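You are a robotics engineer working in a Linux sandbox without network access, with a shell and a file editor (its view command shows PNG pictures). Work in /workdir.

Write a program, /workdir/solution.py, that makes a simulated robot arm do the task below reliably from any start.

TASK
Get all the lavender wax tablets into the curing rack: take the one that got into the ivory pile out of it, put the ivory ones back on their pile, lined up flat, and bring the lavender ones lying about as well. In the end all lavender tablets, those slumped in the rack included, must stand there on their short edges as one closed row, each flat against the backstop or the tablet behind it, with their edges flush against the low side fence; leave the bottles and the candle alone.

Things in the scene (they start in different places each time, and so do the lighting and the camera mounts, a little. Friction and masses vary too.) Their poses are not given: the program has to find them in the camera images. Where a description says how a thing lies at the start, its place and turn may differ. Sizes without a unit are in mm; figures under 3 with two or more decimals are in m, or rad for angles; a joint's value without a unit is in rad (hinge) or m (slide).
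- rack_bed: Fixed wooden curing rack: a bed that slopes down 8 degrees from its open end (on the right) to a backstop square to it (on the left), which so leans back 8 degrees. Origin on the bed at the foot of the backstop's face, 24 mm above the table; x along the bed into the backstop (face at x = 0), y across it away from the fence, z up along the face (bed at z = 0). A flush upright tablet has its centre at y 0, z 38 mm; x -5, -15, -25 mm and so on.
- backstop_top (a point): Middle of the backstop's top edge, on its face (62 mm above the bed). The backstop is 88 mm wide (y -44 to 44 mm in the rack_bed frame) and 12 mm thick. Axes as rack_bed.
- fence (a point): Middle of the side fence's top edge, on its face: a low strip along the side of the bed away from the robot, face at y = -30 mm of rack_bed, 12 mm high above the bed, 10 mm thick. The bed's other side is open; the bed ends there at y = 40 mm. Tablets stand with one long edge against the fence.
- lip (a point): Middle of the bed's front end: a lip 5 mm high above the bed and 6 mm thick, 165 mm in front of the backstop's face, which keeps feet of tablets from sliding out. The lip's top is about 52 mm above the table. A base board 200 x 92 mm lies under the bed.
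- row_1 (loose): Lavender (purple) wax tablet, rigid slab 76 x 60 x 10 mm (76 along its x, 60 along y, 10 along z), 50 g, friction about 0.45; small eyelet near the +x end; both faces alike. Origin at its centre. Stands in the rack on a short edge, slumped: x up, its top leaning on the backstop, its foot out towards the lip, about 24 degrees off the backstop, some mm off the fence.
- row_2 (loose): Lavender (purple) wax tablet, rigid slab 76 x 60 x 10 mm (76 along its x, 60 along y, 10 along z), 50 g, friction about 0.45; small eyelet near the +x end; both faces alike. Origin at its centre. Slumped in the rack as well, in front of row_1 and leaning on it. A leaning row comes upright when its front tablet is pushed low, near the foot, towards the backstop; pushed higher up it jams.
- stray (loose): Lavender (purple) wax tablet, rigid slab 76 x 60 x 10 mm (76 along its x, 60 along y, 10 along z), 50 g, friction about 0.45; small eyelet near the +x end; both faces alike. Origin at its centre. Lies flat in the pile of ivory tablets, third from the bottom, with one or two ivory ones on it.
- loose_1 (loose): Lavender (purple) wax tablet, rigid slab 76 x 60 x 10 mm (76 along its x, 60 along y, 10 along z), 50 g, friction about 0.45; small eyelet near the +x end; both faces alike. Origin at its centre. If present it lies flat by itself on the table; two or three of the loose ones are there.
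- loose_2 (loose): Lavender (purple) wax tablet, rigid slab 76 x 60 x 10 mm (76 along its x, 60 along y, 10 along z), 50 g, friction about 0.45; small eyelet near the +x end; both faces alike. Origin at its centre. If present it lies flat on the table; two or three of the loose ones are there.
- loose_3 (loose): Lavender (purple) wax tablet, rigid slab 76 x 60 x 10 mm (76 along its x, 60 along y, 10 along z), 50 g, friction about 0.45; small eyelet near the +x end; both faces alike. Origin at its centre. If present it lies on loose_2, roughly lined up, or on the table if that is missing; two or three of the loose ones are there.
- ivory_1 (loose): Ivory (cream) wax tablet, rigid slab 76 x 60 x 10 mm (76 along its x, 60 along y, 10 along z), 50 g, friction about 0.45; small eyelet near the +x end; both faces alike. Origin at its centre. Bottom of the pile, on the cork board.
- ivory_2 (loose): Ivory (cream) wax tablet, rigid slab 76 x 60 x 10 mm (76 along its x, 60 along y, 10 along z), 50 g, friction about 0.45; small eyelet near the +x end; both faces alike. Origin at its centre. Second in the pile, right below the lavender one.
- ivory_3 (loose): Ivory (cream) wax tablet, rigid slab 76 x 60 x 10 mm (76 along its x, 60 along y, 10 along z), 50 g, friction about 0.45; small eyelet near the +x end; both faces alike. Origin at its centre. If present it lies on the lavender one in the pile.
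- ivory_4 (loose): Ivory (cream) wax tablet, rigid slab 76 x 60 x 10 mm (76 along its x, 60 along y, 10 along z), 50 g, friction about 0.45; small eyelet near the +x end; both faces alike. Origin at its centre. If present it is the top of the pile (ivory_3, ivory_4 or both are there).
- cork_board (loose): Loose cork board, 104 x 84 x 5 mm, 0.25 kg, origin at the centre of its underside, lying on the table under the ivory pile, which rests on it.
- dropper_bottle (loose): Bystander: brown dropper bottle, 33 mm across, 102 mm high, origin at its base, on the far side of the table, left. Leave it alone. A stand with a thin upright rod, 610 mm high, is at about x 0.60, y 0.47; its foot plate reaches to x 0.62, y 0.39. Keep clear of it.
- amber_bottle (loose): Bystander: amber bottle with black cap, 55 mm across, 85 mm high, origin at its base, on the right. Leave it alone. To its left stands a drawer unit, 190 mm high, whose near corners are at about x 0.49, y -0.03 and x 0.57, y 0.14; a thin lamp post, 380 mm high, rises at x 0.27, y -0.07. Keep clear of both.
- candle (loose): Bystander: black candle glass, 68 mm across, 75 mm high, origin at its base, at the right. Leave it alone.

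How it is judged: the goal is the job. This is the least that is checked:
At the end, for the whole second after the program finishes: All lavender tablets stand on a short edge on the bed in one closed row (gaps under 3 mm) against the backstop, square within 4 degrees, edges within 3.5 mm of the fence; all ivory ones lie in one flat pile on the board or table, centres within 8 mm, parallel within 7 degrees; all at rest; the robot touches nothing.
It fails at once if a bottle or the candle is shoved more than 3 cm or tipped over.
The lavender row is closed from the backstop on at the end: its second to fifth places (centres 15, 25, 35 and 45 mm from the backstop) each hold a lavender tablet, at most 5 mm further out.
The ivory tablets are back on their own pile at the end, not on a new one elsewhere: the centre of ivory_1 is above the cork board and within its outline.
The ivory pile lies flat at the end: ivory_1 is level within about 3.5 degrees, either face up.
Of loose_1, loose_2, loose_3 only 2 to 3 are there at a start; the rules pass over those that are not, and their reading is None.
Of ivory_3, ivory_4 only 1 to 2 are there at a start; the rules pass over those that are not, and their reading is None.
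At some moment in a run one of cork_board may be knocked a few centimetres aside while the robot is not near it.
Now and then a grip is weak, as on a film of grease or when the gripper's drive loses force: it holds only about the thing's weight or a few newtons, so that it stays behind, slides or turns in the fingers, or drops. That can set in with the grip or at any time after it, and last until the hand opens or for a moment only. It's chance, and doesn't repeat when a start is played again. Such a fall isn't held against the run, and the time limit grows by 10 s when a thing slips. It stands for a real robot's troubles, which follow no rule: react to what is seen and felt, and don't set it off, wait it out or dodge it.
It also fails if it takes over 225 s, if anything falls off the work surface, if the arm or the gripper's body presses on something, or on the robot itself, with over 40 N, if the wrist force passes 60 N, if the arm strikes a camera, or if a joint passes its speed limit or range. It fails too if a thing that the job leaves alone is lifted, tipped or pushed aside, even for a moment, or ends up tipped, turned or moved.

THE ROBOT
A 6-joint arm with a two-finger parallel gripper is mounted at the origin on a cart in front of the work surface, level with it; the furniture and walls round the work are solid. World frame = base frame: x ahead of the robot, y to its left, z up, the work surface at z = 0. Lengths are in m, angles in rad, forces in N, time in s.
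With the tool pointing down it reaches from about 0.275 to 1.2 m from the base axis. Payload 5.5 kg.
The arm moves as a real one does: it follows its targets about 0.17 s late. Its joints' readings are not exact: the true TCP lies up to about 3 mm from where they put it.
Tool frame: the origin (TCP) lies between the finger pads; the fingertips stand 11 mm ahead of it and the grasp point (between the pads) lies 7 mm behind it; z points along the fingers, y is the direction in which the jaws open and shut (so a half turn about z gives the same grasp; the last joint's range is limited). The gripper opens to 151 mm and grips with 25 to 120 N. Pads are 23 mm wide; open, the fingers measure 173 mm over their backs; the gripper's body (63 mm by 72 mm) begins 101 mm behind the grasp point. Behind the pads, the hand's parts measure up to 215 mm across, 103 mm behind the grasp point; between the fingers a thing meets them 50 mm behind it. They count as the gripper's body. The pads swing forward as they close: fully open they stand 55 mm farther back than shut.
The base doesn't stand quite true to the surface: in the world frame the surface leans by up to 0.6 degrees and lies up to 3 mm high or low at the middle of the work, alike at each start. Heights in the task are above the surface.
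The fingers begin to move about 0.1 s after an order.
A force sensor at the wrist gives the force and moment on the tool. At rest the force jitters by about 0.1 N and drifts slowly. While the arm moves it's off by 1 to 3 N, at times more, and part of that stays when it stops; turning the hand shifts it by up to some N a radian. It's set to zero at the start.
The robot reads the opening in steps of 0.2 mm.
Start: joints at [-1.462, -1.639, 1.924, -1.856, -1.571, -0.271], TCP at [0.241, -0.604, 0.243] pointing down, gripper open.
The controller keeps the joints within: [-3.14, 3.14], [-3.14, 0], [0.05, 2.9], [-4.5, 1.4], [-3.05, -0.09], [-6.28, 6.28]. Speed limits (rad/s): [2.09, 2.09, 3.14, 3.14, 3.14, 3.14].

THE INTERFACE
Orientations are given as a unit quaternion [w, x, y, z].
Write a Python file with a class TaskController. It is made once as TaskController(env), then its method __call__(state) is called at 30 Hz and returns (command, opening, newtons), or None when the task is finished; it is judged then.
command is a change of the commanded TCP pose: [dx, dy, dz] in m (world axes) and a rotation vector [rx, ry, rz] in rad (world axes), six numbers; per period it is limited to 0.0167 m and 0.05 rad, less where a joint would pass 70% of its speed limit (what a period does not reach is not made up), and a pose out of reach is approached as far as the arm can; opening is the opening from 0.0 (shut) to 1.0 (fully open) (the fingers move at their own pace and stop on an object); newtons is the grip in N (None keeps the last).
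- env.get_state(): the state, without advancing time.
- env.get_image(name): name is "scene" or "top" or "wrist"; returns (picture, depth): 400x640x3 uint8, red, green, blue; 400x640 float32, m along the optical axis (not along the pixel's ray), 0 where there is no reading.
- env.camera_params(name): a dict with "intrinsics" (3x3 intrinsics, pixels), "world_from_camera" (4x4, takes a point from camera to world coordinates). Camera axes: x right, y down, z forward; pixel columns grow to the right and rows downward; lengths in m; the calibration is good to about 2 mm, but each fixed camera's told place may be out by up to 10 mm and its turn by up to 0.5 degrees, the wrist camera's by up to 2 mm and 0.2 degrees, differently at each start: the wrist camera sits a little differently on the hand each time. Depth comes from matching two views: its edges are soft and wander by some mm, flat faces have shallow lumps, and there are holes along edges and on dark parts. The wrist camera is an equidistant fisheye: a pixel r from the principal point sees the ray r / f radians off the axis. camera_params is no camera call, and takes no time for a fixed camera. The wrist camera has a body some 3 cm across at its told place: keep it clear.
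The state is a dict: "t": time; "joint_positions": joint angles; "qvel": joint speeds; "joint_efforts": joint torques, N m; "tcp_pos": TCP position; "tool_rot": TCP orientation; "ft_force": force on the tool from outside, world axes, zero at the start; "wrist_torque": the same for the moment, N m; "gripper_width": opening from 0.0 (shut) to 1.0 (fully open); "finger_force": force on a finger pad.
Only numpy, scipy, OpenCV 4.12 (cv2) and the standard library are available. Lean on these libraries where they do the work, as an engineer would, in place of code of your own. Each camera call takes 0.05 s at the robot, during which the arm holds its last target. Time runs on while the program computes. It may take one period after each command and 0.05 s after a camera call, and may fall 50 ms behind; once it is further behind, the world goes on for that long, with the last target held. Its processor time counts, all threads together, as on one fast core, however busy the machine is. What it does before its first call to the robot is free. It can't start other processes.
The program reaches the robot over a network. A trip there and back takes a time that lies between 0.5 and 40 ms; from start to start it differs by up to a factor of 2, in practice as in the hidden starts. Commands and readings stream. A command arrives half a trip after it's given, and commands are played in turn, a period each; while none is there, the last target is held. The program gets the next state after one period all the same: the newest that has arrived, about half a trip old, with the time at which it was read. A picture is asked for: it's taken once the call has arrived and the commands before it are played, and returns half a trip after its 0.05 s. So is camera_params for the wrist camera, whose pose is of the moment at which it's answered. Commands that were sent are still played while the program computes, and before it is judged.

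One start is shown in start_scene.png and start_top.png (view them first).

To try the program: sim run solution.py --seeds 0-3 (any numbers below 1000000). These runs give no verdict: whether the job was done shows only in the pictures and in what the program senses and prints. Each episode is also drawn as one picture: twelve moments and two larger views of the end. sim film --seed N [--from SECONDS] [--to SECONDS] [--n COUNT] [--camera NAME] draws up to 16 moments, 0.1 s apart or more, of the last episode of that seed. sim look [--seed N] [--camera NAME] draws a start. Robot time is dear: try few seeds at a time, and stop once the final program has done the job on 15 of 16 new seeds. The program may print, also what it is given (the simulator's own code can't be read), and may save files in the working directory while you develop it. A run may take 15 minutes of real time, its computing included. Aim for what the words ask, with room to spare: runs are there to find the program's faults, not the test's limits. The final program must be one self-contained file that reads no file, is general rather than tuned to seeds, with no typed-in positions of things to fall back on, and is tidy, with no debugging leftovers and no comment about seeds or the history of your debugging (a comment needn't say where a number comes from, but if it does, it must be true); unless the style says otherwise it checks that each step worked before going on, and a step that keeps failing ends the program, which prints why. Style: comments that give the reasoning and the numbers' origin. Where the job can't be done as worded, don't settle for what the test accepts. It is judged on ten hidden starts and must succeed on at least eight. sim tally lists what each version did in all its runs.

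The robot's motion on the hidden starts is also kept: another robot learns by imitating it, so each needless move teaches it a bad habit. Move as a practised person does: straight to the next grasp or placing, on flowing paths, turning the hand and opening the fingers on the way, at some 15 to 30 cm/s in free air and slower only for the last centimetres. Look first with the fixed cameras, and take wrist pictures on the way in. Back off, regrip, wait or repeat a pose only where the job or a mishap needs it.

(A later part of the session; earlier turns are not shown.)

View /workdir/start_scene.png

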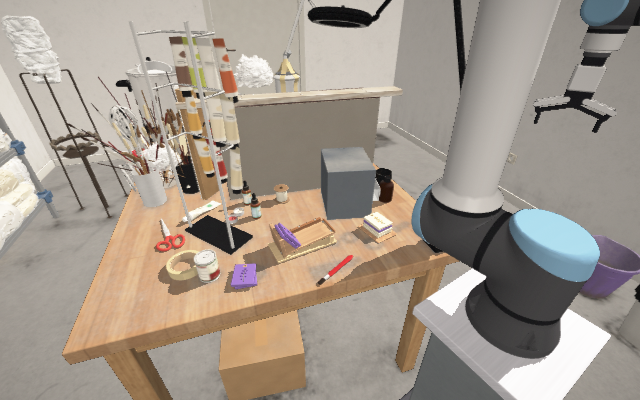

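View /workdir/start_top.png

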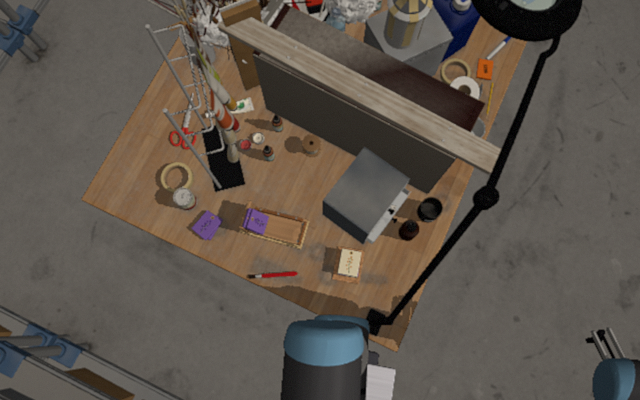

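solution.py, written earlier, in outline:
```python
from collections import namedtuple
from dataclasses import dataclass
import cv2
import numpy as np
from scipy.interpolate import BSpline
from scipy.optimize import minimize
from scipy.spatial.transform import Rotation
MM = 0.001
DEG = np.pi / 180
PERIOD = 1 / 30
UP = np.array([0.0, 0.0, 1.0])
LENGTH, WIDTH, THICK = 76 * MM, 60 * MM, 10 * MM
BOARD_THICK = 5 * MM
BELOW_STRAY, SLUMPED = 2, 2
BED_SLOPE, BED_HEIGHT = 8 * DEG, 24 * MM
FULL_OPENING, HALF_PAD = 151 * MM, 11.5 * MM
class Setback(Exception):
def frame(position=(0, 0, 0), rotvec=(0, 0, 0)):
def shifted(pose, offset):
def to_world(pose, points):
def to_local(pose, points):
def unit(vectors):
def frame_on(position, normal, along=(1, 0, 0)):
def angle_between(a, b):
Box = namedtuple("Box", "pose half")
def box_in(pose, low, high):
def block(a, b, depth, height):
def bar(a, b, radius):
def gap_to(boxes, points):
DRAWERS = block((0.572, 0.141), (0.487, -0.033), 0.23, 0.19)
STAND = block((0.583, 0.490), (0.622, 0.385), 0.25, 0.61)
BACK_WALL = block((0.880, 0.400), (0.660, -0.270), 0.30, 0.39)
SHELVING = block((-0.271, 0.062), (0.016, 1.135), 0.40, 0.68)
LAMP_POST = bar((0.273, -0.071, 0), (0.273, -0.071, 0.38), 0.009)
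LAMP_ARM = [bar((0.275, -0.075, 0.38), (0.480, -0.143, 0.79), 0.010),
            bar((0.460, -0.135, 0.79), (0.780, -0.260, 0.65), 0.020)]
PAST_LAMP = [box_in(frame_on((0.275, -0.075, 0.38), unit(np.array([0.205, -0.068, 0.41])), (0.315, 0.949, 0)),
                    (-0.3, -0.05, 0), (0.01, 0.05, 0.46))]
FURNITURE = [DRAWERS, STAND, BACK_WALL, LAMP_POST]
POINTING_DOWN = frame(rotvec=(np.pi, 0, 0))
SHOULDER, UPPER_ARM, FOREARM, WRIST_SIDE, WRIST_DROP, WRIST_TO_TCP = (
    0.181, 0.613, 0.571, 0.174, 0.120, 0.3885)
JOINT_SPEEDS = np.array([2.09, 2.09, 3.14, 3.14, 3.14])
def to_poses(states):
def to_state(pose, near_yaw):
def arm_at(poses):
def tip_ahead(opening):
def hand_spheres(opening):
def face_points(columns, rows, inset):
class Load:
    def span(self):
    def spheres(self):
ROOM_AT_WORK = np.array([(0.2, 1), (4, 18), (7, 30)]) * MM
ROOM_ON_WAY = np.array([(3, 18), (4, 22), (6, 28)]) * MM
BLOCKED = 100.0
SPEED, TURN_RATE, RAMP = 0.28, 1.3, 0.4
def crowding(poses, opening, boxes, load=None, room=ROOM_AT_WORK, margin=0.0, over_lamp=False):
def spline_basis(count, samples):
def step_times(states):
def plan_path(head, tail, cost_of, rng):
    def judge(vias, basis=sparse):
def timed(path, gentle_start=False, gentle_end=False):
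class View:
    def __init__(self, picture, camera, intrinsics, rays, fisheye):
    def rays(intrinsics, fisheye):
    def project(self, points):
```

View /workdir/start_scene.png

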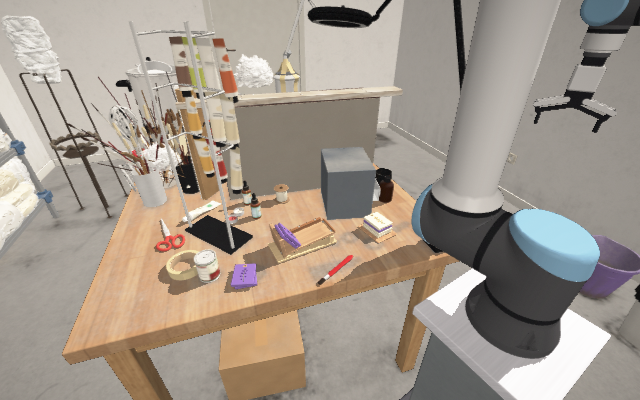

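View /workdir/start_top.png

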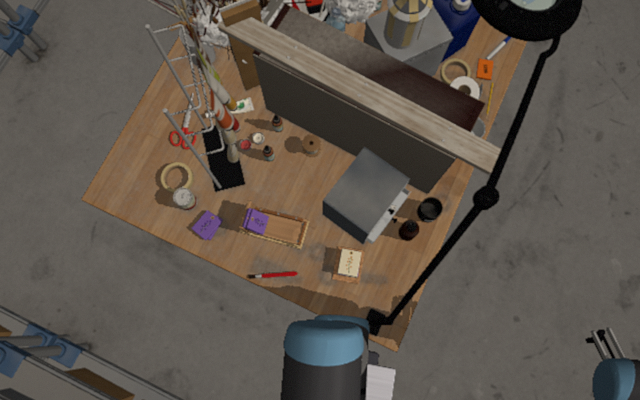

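```bash
cd /workdir && cat last.txt; ls runs pics; cat lg.py; sim --help
```

```bash
cd /workdir && for s in 0 2 3 4 5 6; do echo == $s; grep -E "survey|stack_near" runs/s$s/ev.txt | cut -c1-200 | head -24; done
```

```text
seed 0: ran (57.73 s, 1.71 s of it while the program computed)
  peaks (forces smoothed over 0.04 s; joint_speed as a share of its limit): {'wrist_N': 14.18, 'joint_speed': 0.42}
  printed:
    /workdir/runs/124737
    Setback at 41 s: the ivory did not come to lie on the pile.
    Setback at 55 s: found no free path.
    Setback at 55 s: found no free path.
    Setback at 55 s: found no free path.
    Setback at 55 s: found no free path.
    Setback at 55 s: found no free path.
    Setback at 55 s: found no free path.
    Setback at 55 s: found no free path.
    Setback at 55 s: found no free path.
    Stopped: the steps keep failing.
seed 2: ran (84.28 s, 0.71 s of it while the program computed)
  peaks (forces smoothed over 0.04 s; joint_speed as a share of its limit): {'wrist_N': 14.72, 'joint_speed': 0.44}
  printed:
    /workdir/runs/130680
    Setback at 28 s: found no free path.
    Setback at 33 s: part of the load stayed behind or fell.
    Setback at 33 s: found no free path.
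    Done.
seed 3: ran (56.39 s, 0.27 s of it while the program computed)
  peaks (forces smoothed over 0.04 s; joint_speed as a share of its limit): {'wrist_N': 10.28, 'joint_speed': 0.54}
  printed:
    /workdir/runs/119821
    Done.
seed 4: ran (88.96 s, 1.03 s of it while the program computed)
  peaks (forces smoothed over 0.04 s; joint_speed as a share of its limit): {'wrist_N': 12.62, 'joint_speed': 0.43}
  printed:
    /workdir/runs/113747
    The load has slid by 4 mm and turned by 0 degrees.
    The load has slid by 3 mm and turned by 6 degrees.
    Setback at 43 s: part of the load stayed behind or fell.
    The load has slid by 5 mm and turned by 1 degrees.
    Setback at 87 s: there is no room to push the row.
    Setback at 87 s: found no free path.
    Setback at 87 s: found no free path.
    Setback at 87 s: found no free path.
    Setback at 87 s: found no free path.
    Setback at 87 s: found no free path.
    Setback at 87 s: found no free path.
    Setback at 87 s: found no free path.
    Stopped: the steps keep failing.
seed 5: ran (63.07 s, 0.82 s of it while the program computed)
  peaks (forces smoothed over 0.04 s; joint_speed as a share of its limit): {'wrist_N': 9.02, 'joint_speed': 0.48}
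  printed:
    /workdir/runs/115926
    Setback at 30 s: the load is not where it was put.
    Setback at 34 s: a tablet is not where it was.
    Setback at 38 s: a tablet is not where it was.
    Setback at 42 s: a tablet is not where it was.
    Setback at 46 s: a tablet is not where it was.
    Setback at 50 s: a tablet is not where it was.
    Setback at 54 s: a tablet is not where it was.
    Setback at 58 s: a tablet is not where it was.
    Setback at 62 s: a tablet is not where it was.
    Stopped: the steps keep failing.
seed 6: ran (38.91 s, 1.12 s of it while the program computed)
  peaks (forces smoothed over 0.04 s; joint_speed as a share of its limit): {'wrist_N': 10.17, 'joint_speed': 0.38}
  printed:
    /workdir/runs/106047
    Setback at 37 s: found no free path.
    Setback at 37 s: found no free path.
    Setback at 37 s: found no free path.
    Setback at 37 s: found no free path.
    Setback at 37 s: found no free path.
    Setback at 37 s: found no free path.
    Setback at 37 s: found no free path.
    Setback at 37 s: found no free path.
    Setback at 37 s: found no free path.
    Stopped: the steps keep failing.
seed 0 drawn, picture: /workdir/pics/film_51_0.png
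seed 2 drawn, picture: /workdir/pics/film_51_2.png
seed 3 drawn, picture: /workdir/pics/film_51_3.png
seed 4 drawn, picture: /workdir/pics/film_51_4.png
seed 5 drawn, picture: /workdir/pics/film_51_5.png
seed 6 drawn, picture: /workdir/pics/film_51_6.png
6 run
pics:
film_31_1.png
film_32_1.png
film_33_1.png
film_34_1.png
film_35_1.png
film_36_1.png
film_37_1.png
film_41_1.png
film_41_2.png
film_41_3.png
film_41_4.png
film_45_0.png
film_45_1.png
film_45_2.png
film_45_3.png
film_51_0.png
film_51_2.png
film_51_3.png
film_51_4.png
film_51_5.png
film_51_6.png
h.png
look_2.png
o.png
part_0_1.png
s.png
v.png
v0.png
v5.png
w.png
w2.png
w3.png

runs:
106047
106837
113747
115926
119821
124737
130680
s0
s1
s2
s3
s4
s5
s6
import pickle,numpy as np,sys
np.set_printoptions(precision=1,suppress=True,linewidth=200)
def load(d):
    L=[];f=open(d+'/log.pkl','rb')
    while True:
        try:L+=pickle.load(f)
        except EOFError:return L
if __name__=='__main__':
  for s,g in load('runs/'+sys.argv[1])[::int(sys.argv[4]) if len(sys.argv)>4 else 1]:
    if float(sys.argv[2])<s['t']<float(sys.argv[3]):print('%.2f'%s['t'],s['tcp_pos']*1e3,g[0][:3]*1e3,np.degrees(g[0][3:]),s['ft_force'],round(s['gripper_width']*151,1),round(s['finger_force'],1))
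usage: sim [-h] {run,look,film,tally} ...

positional arguments:
  {run,look,film,tally}

options:
  -h, --help            show this help message and exit
```

```text
== 0
5.9 survey [147ms] (([455.8, -85.3, 47.9], 116.0, 0.4, 'I', 5), [([660.2, 241.9, 10.6], 41.7, 0.4, 'L', 2)])
7.8 stack_near [39ms] (([660.2, 241.9, 10.6], 41.7, 0.4, 'L', 2), ([660.0, 242.8, 9.8], 42.0, 0.4, 'L', 2))
14.1 stack_near [79ms] (([410.0, 385.8, -0.8], 72.3, 0.4, 'L', 1), ([388.8, 396.5, -0.5], 74.1, 0.4, 'L', 1))
20.7 stack_near [47ms] (([660.0, 242.7, -0.2], 42.0, 0.4, 'L', 1), ([663.5, 243.3, -0.2], 50.8, 0.4, 'L', 1))
28.8 stack_near [63ms] (([455.8, -85.3, 47.9], 116.0, 0.4, 'I', 5), ([452.0, -91.8, 47.8], 114.2, 0.4, 'I', 5))
35.0 stack_near [67ms] (([465.0, 150.2, 23.2], 90.0, 0.4, 'I', 3), ([465.1, 150.9, 21.9], 90.4, 0.4, 'I', 3))
39.1 stack_near [141ms] (([452.1, -92.0, 17.8], 114.2, 0.4, 'I', 2), ([408.0, -66.9, 68.8], 114.9, 0.4, 'I', 7))
40.8 stack_near [91ms] (([408.0, -66.8, 88.8], 114.9, 0.4, 'I', 9), None)
44.8 survey [193ms] (([461.0, -116.4, 18.3], 113.3, 0.4, 'I', 2), [([467.6, 149.8, 1.4], 92.2, 0.4, 'L', 1), ([401.3, -60.4, 5.7], 111.8, 8.9, 'I', 1)])
47.1 stack_near [91ms] (([378.6, -25.2, 11.3], 77.6, 0.4, 'I', 1), ([345.0, -17.0, 7.6], 125.3, 9.0, 'I', 1))
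50.8 stack_near [126ms] (([461.0, -116.4, 18.3], 113.3, 0.4, 'I', 2), ([457.7, -123.4, 16.7], 113.0, 0.4, 'I', 2))
52.4 stack_near [87ms] (([457.7, -123.3, 26.7], 113.0, 0.4, 'I', 3), ([457.6, -122.8, 26.9], 112.3, 0.4, 'I', 3))
53.8 stack_near [59ms] (([401.3, -60.4, 5.7], 111.8, 8.9, 'I', 1), ([400.0, -64.5, 5.2], 116.6, 4.8, 'I', 1))
== 2
6.6 survey [150ms] (([429.5, -82.6, 45.0], 96.6, 0.3, 'I', 5), [([505.1, 448.3, 7.3], 146.8, 0.3, 'L', 2)])
9.9 stack_near [45ms] (([505.1, 448.3, 7.3], 146.8, 0.3, 'L', 2), ([501.6, 450.6, 8.1], 146.5, 0.3, 'L', 2))
17.8 stack_near [47ms] (([501.6, 450.5, -1.9], 146.5, 0.3, 'L', 1), ([500.5, 450.8, -1.9], 155.4, 0.3, 'L', 1))
26.4 stack_near [51ms] (([429.5, -82.6, 45.0], 96.6, 0.3, 'I', 5), ([428.1, -85.5, 46.8], 94.7, 0.3, 'I', 5))
32.7 stack_near [59ms] (([585.0, 240.1, 21.1], 150.0, 0.3, 'I', 3), ([585.0, 239.7, 10.0], 149.9, 0.3, 'I', 2))
38.0 survey [148ms] (([450.4, -95.1, 24.7], 95.5, 0.3, 'L', 3), [([584.6, 239.9, 8.3], 148.5, 0.3, 'I', 2)])
41.7 stack_near [51ms] (([450.4, -95.1, 24.7], 95.5, 0.3, 'L', 3), ([447.7, -98.2, 26.9], 94.4, 0.3, 'L', 3))
50.7 stack_near [47ms] (([447.7, -98.2, 16.9], 94.4, 0.3, 'I', 2), ([447.0, -98.3, 16.8], 96.9, 0.3, 'I', 2))
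54.0 stack_near [41ms] (([584.6, 239.9, 8.3], 148.5, 0.3, 'I', 2), ([585.4, 239.6, 9.6], 149.5, 0.3, 'I', 2))
58.2 stack_near [91ms] (([447.0, -98.3, 16.8], 96.9, 0.3, 'I', 2), ([446.7, -97.8, 17.2], 96.8, 0.3, 'I', 2))
59.7 stack_near [61ms] (([446.7, -97.8, 27.2], 96.8, 0.3, 'I', 3), ([446.6, -98.1, 27.1], 97.2, 0.3, 'I', 3))
63.4 stack_near [55ms] (([585.4, 239.6, -0.4], 149.5, 0.3, 'I', 1), ([585.1, 240.3, -0.4], 149.5, 0.3, 'I', 1))
67.9 stack_near [87ms] (([446.6, -98.1, 27.1], 97.2, 0.3, 'I', 3), ([445.9, -97.6, 27.2], 97.8, 0.3, 'I', 3))
69.4 stack_near [63ms] (([445.9, -97.6, 37.2], 97.8, 0.3, 'I', 4), ([445.9, -98.3, 37.1], 98.1, 0.3, 'I', 4))
== 3
6.6 survey [155ms] (([425.9, 37.8, 33.9], 15.7, 0.4, 'I', 4), [([485.2, 448.0, -3.9], 23.1, 0.4, 'L', 1), ([606.2, 278.9, -2.4], 166.7, 0.4, 'L', 1)])
10.0 stack_near [35ms] (([606.2, 278.9, -2.4], 166.7, 0.4, 'L', 1), ([602.7, 280.5, -0.7], 166.1, 0.4, 'L', 1))
17.9 stack_near [47ms] (([485.2, 448.0, -3.9], 23.1, 0.4, 'L', 1), ([481.8, 448.6, -1.3], 22.0, 0.4, 'L', 1))
25.3 stack_near [54ms] (([425.9, 37.8, 33.9], 15.7, 0.4, 'I', 4), ([422.7, 38.3, 35.5], 15.9, 0.4, 'I', 4))
30.7 stack_near [51ms] (([600.0, 210.1, 9.6], 120.0, 0.4, 'I', 2), ([600.1, 210.2, 8.7], 119.6, 0.4, 'I', 2))
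33.9 stack_near [91ms] (([422.7, 38.2, 15.5], 15.9, 0.4, 'I', 2), ([393.1, 36.4, 14.8], 15.9, 0.4, 'I', 2))
37.7 stack_near [51ms] (([393.1, 36.5, 24.8], 15.9, 0.4, 'I', 3), ([393.3, 35.4, 25.3], 15.1, 0.4, 'I', 3))
41.8 stack_near [40ms] (([600.1, 210.1, -1.3], 119.6, 0.4, 'L', 1), ([598.5, 211.1, -1.0], 120.4, 0.4, 'L', 1))
== 4
6.1 survey [179ms] (([425.8, 73.4, 48.2], 146.9, 0.3, 'I', 5), [([471.2, 496.7, 11.0], 140.8, 0.3, 'L', 2), ([653.8, 244.1, 2.4], 56.1, 0.3, 'L', 1)])
8.3 stack_near [39ms] (([471.2, 496.7, 11.0], 140.8, 0.3, 'L', 2), ([468.3, 500.5, 10.4], 141.1, 0.3, 'L', 2))
18.5 stack_near [43ms] (([653.8, 244.1, 2.4], 56.1, 0.3, 'L', 1), ([652.9, 242.3, 1.8], 56.9, 0.3, 'L', 1))
26.2 stack_near [47ms] (([468.4, 500.5, 0.4], 141.1, 0.3, 'L', 1), ([471.6, 499.4, 0.5], 133.8, 0.3, 'L', 1))
29.7 stack_near [46ms] (([465.0, 495.0, 1.9], 150.0, 0.3, 'L', 1), ([464.9, 495.3, 0.4], 149.7, 0.3, 'L', 1))
38.2 stack_near [59ms] (([425.8, 73.4, 48.2], 146.9, 0.3, 'I', 5), ([424.2, 71.6, 47.6], 146.9, 0.3, 'I', 5))
43.3 stack_near [59ms] (([615.0, 195.1, 22.8], 120.0, 0.3, 'I', 3), ([615.3, 195.6, 11.2], 120.5, 0.3, 'I', 2))
45.3 survey [139ms] (([425.9, 72.9, 27.9], 144.8, 0.3, 'L', 3), [([614.9, 196.0, 12.5], 120.2, 0.3, 'I', 2)])
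47.5 stack_near [43ms] (([425.9, 72.9, 27.9], 144.8, 0.3, 'L', 3), ([424.0, 71.3, 27.6], 147.4, 0.3, 'L', 3))
53.8 stack_near [43ms] (([660.0, 300.0, 2.4], 30.0, 0.3, 'L', 1), ([660.0, 299.9, 0.8], 29.6, 0.3, 'L', 1))
65.5 stack_near [27ms] (([465.0, 495.0, 1.4], 150.0, 0.3, 'L', 1), ([464.5, 495.0, 0.0], 150.0, 0.3, 'L', 1))
72.2 stack_near [47ms] (([424.1, 71.2, 17.6], 147.4, 0.3, 'I', 2), ([424.7, 72.1, 17.6], 143.7, 0.3, 'I', 2))
74.5 stack_near [51ms] (([614.9, 196.0, 12.5], 120.2, 0.3, 'I', 2), ([615.3, 195.5, 11.3], 120.8, 0.3, 'I', 2))
77.8 stack_near [88ms] (([424.7, 72.1, 17.6], 143.7, 0.3, 'I', 2), ([425.6, 72.9, 17.4], 144.0, 0.3, 'I', 2))
79.3 stack_near [66ms] (([425.6, 73.0, 27.4], 144.0, 0.3, 'I', 3), ([425.4, 73.3, 27.5], 143.4, 0.3, 'I', 3))
82.0 stack_near [59ms] (([615.3, 195.4, 1.3], 120.8, 0.3, 'I', 1), ([615.4, 194.8, 1.4], 118.8, 0.3, 'I', 1))
85.3 stack_near [83ms] (([425.4, 73.3, 27.5], 143.4, 0.3, 'I', 3), ([426.5, 74.7, 27.4], 144.0, 0.3, 'I', 3))
86.9 stack_near [47ms] (([426.5, 74.7, 37.4], 144.0, 0.3, 'I', 4), ([426.4, 75.2, 37.4], 143.7, 0.3, 'I', 4))
== 5
6.9 survey [152ms] (([443.9, 105.5, 37.0], 11.9, 0.3, 'I', 4), [([448.2, 487.8, 0.1], 22.4, 0.3, 'L', 1), ([617.6, 263.1, 1.1], 161.8, 0.3, 'L', 1)])
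10.2 stack_near [51ms] (([617.6, 263.1, 1.1], 161.8, 0.3, 'L', 1), ([614.9, 263.3, 1.2], 159.8, 0.3, 'L', 1))
18.0 stack_near [51ms] (([448.2, 487.8, 0.1], 22.4, 0.3, 'L', 1), ([443.8, 489.0, 0.4], 21.4, 0.3, 'L', 1))
25.5 stack_near [68ms] (([443.9, 105.5, 37.0], 11.9, 0.3, 'I', 4), ([463.4, 99.0, 37.2], 11.8, 0.3, 'I', 4))
29.9 stack_near [72ms] (([615.0, 225.1, 28.0], 150.0, 0.3, 'I', 2), None)
32.1 survey [135ms] (([465.1, 99.8, 16.8], 11.2, 0.3, 'I', 2), [])
33.9 stack_near [35ms] (([625.7, 220.6, 11.4], 150.1, 0.3, 'I', 1), None)
35.9 survey [144ms] (([465.2, 100.7, 17.0], 10.0, 0.3, 'I', 2), [])
37.7 stack_near [31ms] (([625.6, 219.9, 11.7], 150.0, 0.3, 'I', 1), None)
39.9 survey [147ms] (([466.1, 100.2, 16.8], 10.8, 0.3, 'I', 2), [])
41.8 stack_near [50ms] (([625.6, 219.6, 11.3], 150.1, 0.3, 'I', 1), None)
44.0 survey [139ms] (([464.8, 100.1, 16.9], 10.5, 0.3, 'I', 2), [])
45.8 stack_near [31ms] (([626.6, 220.4, 11.4], 145.9, 0.3, 'I', 1), None)
48.0 survey [131ms] (([465.3, 100.8, 16.9], 8.8, 0.3, 'I', 2), [])
49.8 stack_near [41ms] (([625.6, 219.7, 11.6], 150.1, 0.3, 'I', 1), None)
51.9 survey [153ms] (([465.4, 100.6, 17.0], 11.4, 0.3, 'I', 2), [])
53.8 stack_near [39ms] (([625.6, 220.2, 11.5], 149.7, 0.3, 'I', 1), None)
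55.9 survey [128ms] (([465.7, 100.1, 17.0], 10.6, 0.3, 'I', 2), [])
57.7 stack_near [31ms] (([626.2, 220.6, 11.6], 146.2, 0.3, 'I', 1), None)
59.9 survey [110ms] (([465.2, 100.4, 16.8], 9.7, 0.3, 'I', 2), [])
61.7 stack_near [38ms] (([625.4, 220.3, 11.5], 149.5, 0.3, 'I', 1), None)
== 6
6.8 survey [188ms] (([450.8, 81.2, 47.1], 68.1, 0.3, 'I', 5), [([486.3, 467.5, 9.8], 55.7, 0.3, 'L', 2), ([659.5, 191.2, 1.2], 148.1, 0.3, 'L', 1)])
11.3 stack_near [39ms] (([486.3, 467.5, 9.8], 55.7, 0.3, 'L', 2), ([482.0, 468.8, 10.2], 54.3, 0.3, 'L', 2))
19.3 stack_near [44ms] (([659.5, 191.2, 1.2], 148.1, 0.3, 'L', 1), ([656.4, 192.2, 1.3], 147.3, 0.3, 'L', 1))
27.4 stack_near [51ms] (([482.0, 468.7, 0.2], 54.3, 0.3, 'L', 1), ([487.1, 469.6, 0.3], 48.0, 0.3, 'L', 1))
35.5 stack_near [61ms] (([450.8, 81.2, 47.1], 68.1, 0.3, 'I', 5), ([449.6, 87.3, 47.2], 68.5, 0.3, 'I', 5))
```

```bash
cd /workdir && cat > pl0.py <<'E'
from solution import *
import solution as S,pickle,time
np.set_printoptions(precision=1,suppress=True,linewidth=200)
C=pickle.load(open('cases/travel.pkl','rb'))
def gaps(poses,opening,boxes,load):
    _, arm, ar, reach = arm_at(poses)
    f,r=hand_spheres(opening)
    if load is not None:f=np.vstack([f,load.spheres()])
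    sp=np.vstack([f,r]);hand=(poses[:, :3, :3] @ sp[:, :3].T + poses[:, :3, 3:]).transpose(0, 2, 1)
    hg=gap_to(boxes+FURNITURE,hand)-sp[:,3]
    return np.column_stack([hg[:,:len(f)].min(1),hg[:,len(f):].min(1),(gap_to(FURNITURE,arm)-ar).min(1),(gap_to([SHELVING],arm)-ar).min(1),reach*1e-3])*1e3
seen=set()
for i,c in enumerate(C):
    start,end=c['goal'],to_state(c['pose'],c['goal'][5]);head,tail=[start],[end]
    if c['way_out'] is not None: head+=[start+np.r_[c['way_out']*s,0,0,0] for s in (.5,1,1.3)]
    if c['way_in'] is not None: tail=[end+np.r_[o,0,0,0] for o in c['way_in']]+tail
    w=c['open0'] if c['opening'] is None else c['opening']
    try:
        p=plan_path(np.array(head),np.array(tail),lambda poses,m:crowding(poses,w,c['boxes'],c['load'],ROOM_ON_WAY,m,c['over_lamp']),np.random.default_rng(0))
        L=np.linalg.norm(np.diff(p[:,:3],axis=0),axis=1).sum();d=np.linalg.norm(end[:3]-start[:3])
        if L>1.6*d+.08: print(i,c['run'],round(c['t']),'long',round(L*1e3),round(d*1e3),start[:3]*1e3,start[3:]/DEG,end[:3]*1e3,end[3:]/DEG)
    except Setback:
        k=(c['run'],round(c['t']))
        if k in seen: continue
        seen.add(k)
        print(i,k,'FAIL',w,start[:3]*1e3,start[3:]/DEG,'->',end[:3]*1e3,end[3:]/DEG,c['load'] is not None)
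        print(gaps(to_poses(np.array([head[0],head[-1],tail[0],tail[-1]])),w,c['boxes'],c['load']))
E
timeout 600 python3 pl0.py
```

```bash
cd /workdir && cut -c1-220 runs/s0/ev.txt | head -70
```

```text
13 s0 25 long 890 438 [515.8 324.   67.8] [  28.9   -6.3 -102. ] [ 468.3 -110.8   91.8] [ 26.6  13.1 -64. ]
15 s0 30 long 579 237 [451.  -89.5  33.7] [ 17.9   8.1 -65.8] [465.  147.5  38.4] [-20.4  -0.   90. ]
26 ('s0', 55) FAIL 0.052 [398.3 -61.2  11.6] [  18.     9.2 -243.5] -> [ 456.3 -194.7   74.8] [  22.7    9.4 -247.8] True
[[-13.8  17.1  37.  190.2   1. ]
 [ -1.8  29.9  54.5 166.4   1. ]
 [ 30.7  37.4 111.4 276.8   1. ]
 [ 30.7  37.4 111.4 276.8   1. ]]
34 s2 0 long 1562 853 [ 241.  -603.7  243. ] [  0.    0.  -68.2] [570.7 181.3 300. ] [   0.    0. -180.]
45 ('s2', 28) FAIL 0.052 [428.  -83.6  32. ] [ 14.7   1.2 -85.2] -> [613.3 211.   36.8] [  7.2  12.9 -30. ] True
[[ -0.   40.7  26.9 153.4   1. ]
 [ 28.6  43.9  50.4 131.7   1. ]
 [ 30.6  18.3  41.8 253.6   1. ]
 [ 30.6  18.3  41.8 253.6   1. ]]
46 s2 28 long 816 360 [428.  -83.6  32. ] [ 14.7   1.2 -85.2] [583.3 241.   36.6] [  7.2  12.9 -30. ]
48 s2 33 long 774 300 [584.  240.6   6.2] [  7.3  13.  -30. ] [570.7 181.3 300. ] [   0.    0. -180.]
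49 s2 33 long 774 300 [584.  240.6   6.2] [  7.3  13.  -30. ] [570.7 181.3 300. ] [   0.    0. -180.]
50 s2 38 long 714 382 [570.7 181.3 300. ] [   0.    0. -180.] [ 451.3 -105.7   78.2] [ 14.7   1.4 -84.5]
55 s2 51 long 734 371 [ 448.2 -105.3   80.5] [  9.7   0.7 -85.6] [590.8 236.3  61.8] [  5.    8.4 -31.5]
59 s2 60 long 787 364 [446.6 -97.   32.8] [  9.7   1.1 -83.2] [591.7 236.1  53.2] [  4.8   8.5 -30.6]
69 s3 0 long 1554 849 [ 241.  -603.7  243. ] [ -0.   -0.  -68.2] [537.7 189.3 300. ] [   0.    0. -180.]
80 s3 26 long 496 244 [424.3  32.8  29.7] [-29.2  -8.3 -74.1] [595.1 207.2  34.8] [ -15.4   25.9 -150.1]
94 s4 8 long 149 41 [471.1 496.9  59.6] [  -0.3   -0.1 -129.2] [463.6 504.4  19.7] [-31.6 -39.  -38.8]
105 s4 30 long 179 10 [465.4 495.8   2.1] [   4.    -2.5 -120. ] [458.8 498.9   8.9] [-20.4 -34.6 -30.3]
110 s4 40 long 455 227 [422.6  69.1  29.2] [ -12.8    8.1 -123.1] [612.5 193.6  35.2] [  -7.8   12.9 -150. ]
117 s4 54 long 167 7 [658.4 302.8   4.7] [  12.7    7.4 -240. ] [664.3 302.3   9.3] [ 19.6 -34.8  29.7]
128 s4 79 long 553 240 [423.8  70.5  30.8] [ -12.5    8.8 -126. ] [623.9 200.8  51.2] [  -7.9   12.8 -149.3]
132 ('s4', 87) FAIL 0.151 [425.   72.6  41. ] [ -12.5    8.8 -126.1] -> [558.4 255.1 300. ] [   0.    0. -180.] False
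[[  0.1 -12.6  62.4 104.6   1. ]
 [ -1.5 -14.2  93.1  84.7   1. ]
 [ 64.5  55.8  96.6  74.9   1. ]
 [ 64.5  55.8  96.6  74.9   1. ]]
139 s5 0 long 1640 897 [ 241.  -603.7  243. ] [ -0.   -0.  -68.2] [572.6 228.1 300. ] [   0.    0. -180.]
168 s6 0 long 1612 882 [ 241.  -603.7  243. ] [ -0.    0.  -68.2] [572.3 211.3 300. ] [   0.    0. -180.]
183 ('s6', 37) FAIL 0.068 [447.8  87.9  27.8] [  3.3   9.3 -21.5] -> [628.3 194.1  33.4] [-5.3  8.6 30. ] True
[[-18.4   7.   44.5 142.3   1. ]
 [-18.3  28.5  62.9 122.    1. ]
 [ 29.8  34.8  76.1 239.1   1. ]
 [ 29.8  34.8  76.1 239.1   1. ]]
```

```text
0.0 plan_path [151ms] ([613.3, 250.2, 300.0], [0.0, 0.0, -180.0], 'zmax', 679.5, 'len', 1343.1, 'cost', 0.0)
5.9 see_rack [55ms] (True, [533.9, 392.6, 18.8], np.float64(77.5))
5.9 see_row [11ms] (True, 27.4, -54.5, 2)
5.9 survey [147ms] (([455.8, -85.3, 47.9], 116.0, 0.4, 'I', 5), [([660.2, 241.9, 10.6], 41.7, 0.4, 'L', 2)])
5.9 choose_grasp [299ms] (([-5.8, 0.0, 4.7], 25.0, 1, 0.06), [-17.0, 18.6, -138.3])
5.9 plan_path [23ms] ([673.6, 254.2, 62.6], [-17.0, 18.6, -138.3], 'zmax', 300.0, 'len', 245.0, 'cost', 0.3)
7.8 stack_near [39ms] (([660.2, 241.9, 10.6], 41.7, 0.4, 'L', 2), ([660.0, 242.8, 9.8], 42.0, 0.4, 'L', 2))
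7.8 choose_grasp [183ms] (([-5.8, 0.0, 4.7], 25.0, 1, 0.06), [-17.1, 18.6, -138.1])
7.8 plan_path [20ms] ([657.6, 240.7, 16.6], [-17.1, 18.6, -138.1], 'zmax', 62.6, 'len', 50.6, 'cost', 0.6)
9.0 plan_path [27ms] ([516.1, 330.0, 97.8], [29.9, -6.7, -102.4], 'zmax', 98.7, 'len', 207.0, 'cost', 0.5)
11.0 see_rack [35ms] (True, [532.0, 393.3, 20.0], np.float64(77.55))
11.0 see_load [31ms] (([-5.8, 0.0, 4.7], 25.0, 1, 0.06), ([-5.6, 0.0, 5.4], 25.2, 1, 0.06))
11.0 plan_path [12ms] ([521.5, 349.7, 65.2], [29.7, -6.7, -102.4], 'zmax', 97.8, 'len', 39.1, 'cost', 0.5)
12.2 see_rack [35ms] (True, [530.9, 392.4, 20.2], np.float64(77.75))
12.2 see_row [12ms] (True, 28.5, -66.6, 3)
12.2 choose_grasp [139ms] (([-15.8, 0.0, 0.6], 20.0, 1, 0.06), [-19.4, 6.0, -107.7])
12.2 plan_path [23ms] ([410.8, 388.5, 52.2], [-19.4, 6.0, -107.7], 'zmax', 131.0, 'len', 207.8, 'cost', 0.1)
14.1 stack_near [79ms] (([410.0, 385.8, -0.8], 72.3, 0.4, 'L', 1), ([388.8, 396.5, -0.5], 74.1, 0.4, 'L', 1))
14.1 choose_grasp [267ms] (([-7.0, -0.0, 4.5], 30.0, 1, 0.06), [-29.2, 8.2, -106.0])
14.1 plan_path [20ms] ([387.8, 392.9, 7.0], [-29.2, 8.2, -106.0], 'zmax', 62.0, 'len', 77.2, 'cost', 0.1)
15.5 plan_path [23ms] ([511.3, 320.2, 102.5], [25.0, -5.5, -102.2], 'zmax', 130.4, 'len', 225.9, 'cost', 102.7)
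17.4 see_rack [27ms] (True, [531.8, 393.3, 19.9], np.float64(77.69))
17.4 see_load [36ms] (([-7.0, -0.0, 4.5], 30.0, 1, 0.06), ([-8.0, 0.0, 5.0], 30.2, 1, 0.06))
17.4 plan_path [12ms] ([518.6, 336.4, 66.2], [24.8, -5.5, -102.3], 'zmax', 102.5, 'len', 40.7, 'cost', 0.5)
18.6 see_rack [37ms] (True, [531.2, 393.7, 19.9], np.float64(77.76))
18.6 see_row [11ms] (True, 29.0, -80.1, 4)
18.6 choose_grasp [339ms] (([-5.8, 0.0, 4.7], 25.0, 1, 0.06), [-17.1, 18.6, -138.1])
18.6 plan_path [23ms] ([673.3, 255.1, 51.8], [-17.1, 18.6, -138.1], 'zmax', 99.0, 'len', 213.1, 'cost', 0.1)
20.7 stack_near [47ms] (([660.0, 242.7, -0.2], 42.0, 0.4, 'L', 1), ([663.5, 243.3, -0.2], 50.8, 0.4, 'L', 1))
20.7 choose_grasp [287ms] (([-4.5, 0.0, 4.7], 20.0, 1, 0.06), [-15.9, 12.6, -129.2])
20.7 plan_path [44ms] ([661.8, 241.3, 5.7], [-15.9, 12.6, -129.2], 'zmax', 51.8, 'len', 57.9, 'cost', 0.7)
22.2 plan_path [36ms] ([508.5, 307.1, 102.3], [28.9, -6.4, -102.2], 'zmax', 105.4, 'len', 217.0, 'cost', 0.6)
24.1 see_rack [35ms] (True, [531.2, 392.3, 20.1], np.float64(77.93))
24.1 see_load [39ms] (([-4.5, 0.0, 4.7], 20.0, 1, 0.06), ([-4.8, 0.0, 4.9], 20.1, 1, 0.06))
24.1 plan_path [15ms] ([515.8, 324.0, 67.8], [28.9, -6.3, -102.0], 'zmax', 102.3, 'len', 39.5, 'cost', 0.8)
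25.3 see_rack [24ms] (True, [530.9, 393.5, 19.9], np.float64(77.88))
25.3 see_row [7ms] (True, 34.0, -99.5, 5)
25.3 choose_grasp [110ms] (([-3.0, 0.0, -12.8], -30.0, 3, 0.06), [26.6, 13.1, -64.0])
25.3 plan_path [116ms] ([468.3, -110.8, 91.8], [26.6, 13.1, -64.0], 'zmax', 329.4, 'len', 722.2, 'cost', 1.5)
28.8 stack_near [63ms] (([455.8, -85.3, 47.9], 116.0, 0.4, 'I', 5), ([452.0, -91.8, 47.8], 114.2, 0.4, 'I', 5))
28.8 choose_grasp [94ms] (([-2.3, 0.0, -14.1], -20.0, 3, 0.06), [17.9, 8.1, -65.8])
28.8 plan_path [15ms] ([451.0, -89.5, 33.7], [17.9, 8.1, -65.8], 'zmax', 91.8, 'len', 66.2, 'cost', 1.5)
30.3 plan_path [119ms] ([465.0, 147.5, 38.4], [-20.4, -0.0, 90.0], 'zmax', 186.0, 'len', 476.4, 'cost', 1.7)
33.9 see_load [43ms] (([-2.3, 0.0, -14.1], -20.0, 3, 0.06), ([-4.4, 0.0, -13.1], -20.0, 3, 0.06))
33.9 plan_path [23ms] ([465.0, 149.8, 9.4], [-20.4, -0.0, 90.0], 'zmax', 38.4, 'len', 29.2, 'cost', 0.4)
35.0 stack_near [67ms] (([465.0, 150.2, 23.2], 90.0, 0.4, 'I', 3), ([465.1, 150.9, 21.9], 90.4, 0.4, 'I', 3))
35.0 choose_grasp [522ms] (([1.1, 0.0, -4.7], -20.0, 2, 0.06), [-20.4, -0.2, 90.4])
35.9 plan_path [186ms] ([407.7, -64.5, 64.9], [17.9, 8.1, -65.8], 'zmax', 83.7, 'len', 257.9, 'cost', 1.5)
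39.1 see_load [44ms] (([1.1, 0.0, -4.7], -20.0, 2, 0.06), ([1.0, 0.0, -4.4], -20.1, 2, 0.06))
39.1 stack_near [141ms] (([452.1, -92.0, 17.8], 114.2, 0.4, 'I', 2), ([408.0, -66.9, 68.8], 114.9, 0.4, 'I', 7))
39.1 plan_path [103ms] ([406.9, -64.6, 86.2], [17.8, 8.4, -65.1], 'zmax', 114.5, 'len', 78.0, 'cost', 1.9)
40.8 stack_near [91ms] (([408.0, -66.8, 88.8], 114.9, 0.4, 'I', 9), None)
40.8 Setback at 41 s: the ivory did not come to lie on the pile.
40.8 plan_path [115ms] ([613.3, 250.2, 300.0], [0.0, 0.0, -180.0], 'zmax', 467.5, 'len', 733.3, 'cost', 3.5)
44.8 see_rack [35ms] (True, [534.2, 392.6, 18.7], np.float64(77.4))
44.8 see_row [7ms] (True, 33.7, -99.4, 5)
44.8 survey [193ms] (([461.0, -116.4, 18.3], 113.3, 0.4, 'I', 2), [([467.6, 149.8, 1.4], 92.2, 0.4, 'L', 1), ([401.3, -60.4, 5.7], 111.8, 8.9, 'I', 1)])
44.8 choose_grasp [167ms] (([-15.8, 0.0, -3.1], 20.0, 1, 0.076), [3.9, 19.5, 167.5])
44.8 plan_path [29ms] ([379.7, -25.1, 60.8], [3.9, 19.5, -192.5], 'zmax', 300.0, 'len', 437.2, 'cost', 1.5)
47.1 stack_near [91ms] (([378.6, -25.2, 11.3], 77.6, 0.4, 'I', 1), ([345.0, -17.0, 7.6], 125.3, 9.0, 'I', 1))
47.1 choose_grasp [350ms] (([-18.0, 0.0, -2.9], 35.0, 1, 0.06), [21.1, 15.3, 125.2])
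47.1 plan_path [24ms] ([335.0, -2.8, 13.0], [21.1, 15.3, -234.8], 'zmax', 60.8, 'len', 72.6, 'cost', 2.4)
49.0 plan_path [27ms] ([454.5, -201.2, 67.4], [31.8, 13.8, -246.8], 'zmax', 70.5, 'len', 262.5, 'cost', 2.0)
50.8 see_load [35ms] (([-18.0, 0.0, -2.9], 35.0, 1, 0.06), ([-19.0, -0.0, -2.8], 34.9, 1, 0.06))
50.8 stack_near [126ms] (([461.0, -116.4, 18.3], 113.3, 0.4, 'I', 2), ([457.7, -123.4, 16.7], 113.0, 0.4, 'I', 2))
50.8 plan_path [27ms] ([451.0, -107.4, 36.3], [31.7, 13.6, -247.0], 'zmax', 85.5, 'len', 125.8, 'cost', 1.9)
52.4 stack_near [87ms] (([457.7, -123.3, 26.7], 113.0, 0.4, 'I', 3), ([457.6, -122.8, 26.9], 112.3, 0.4, 'I', 3))
52.4 choose_grasp [211ms] (([-7.0, -0.0, 4.5], 30.0, 1, 0.06), [23.7, 3.8, 113.7])
52.4 plan_path [24ms] ([402.1, -76.5, 58.2], [23.7, 3.8, -246.3], 'zmax', 76.3, 'len', 116.7, 'cost', 2.8)
53.8 stack_near [59ms] (([401.3, -60.4, 5.7], 111.8, 8.9, 'I', 1), ([400.0, -64.5, 5.2], 116.6, 4.8, 'I', 1))
```

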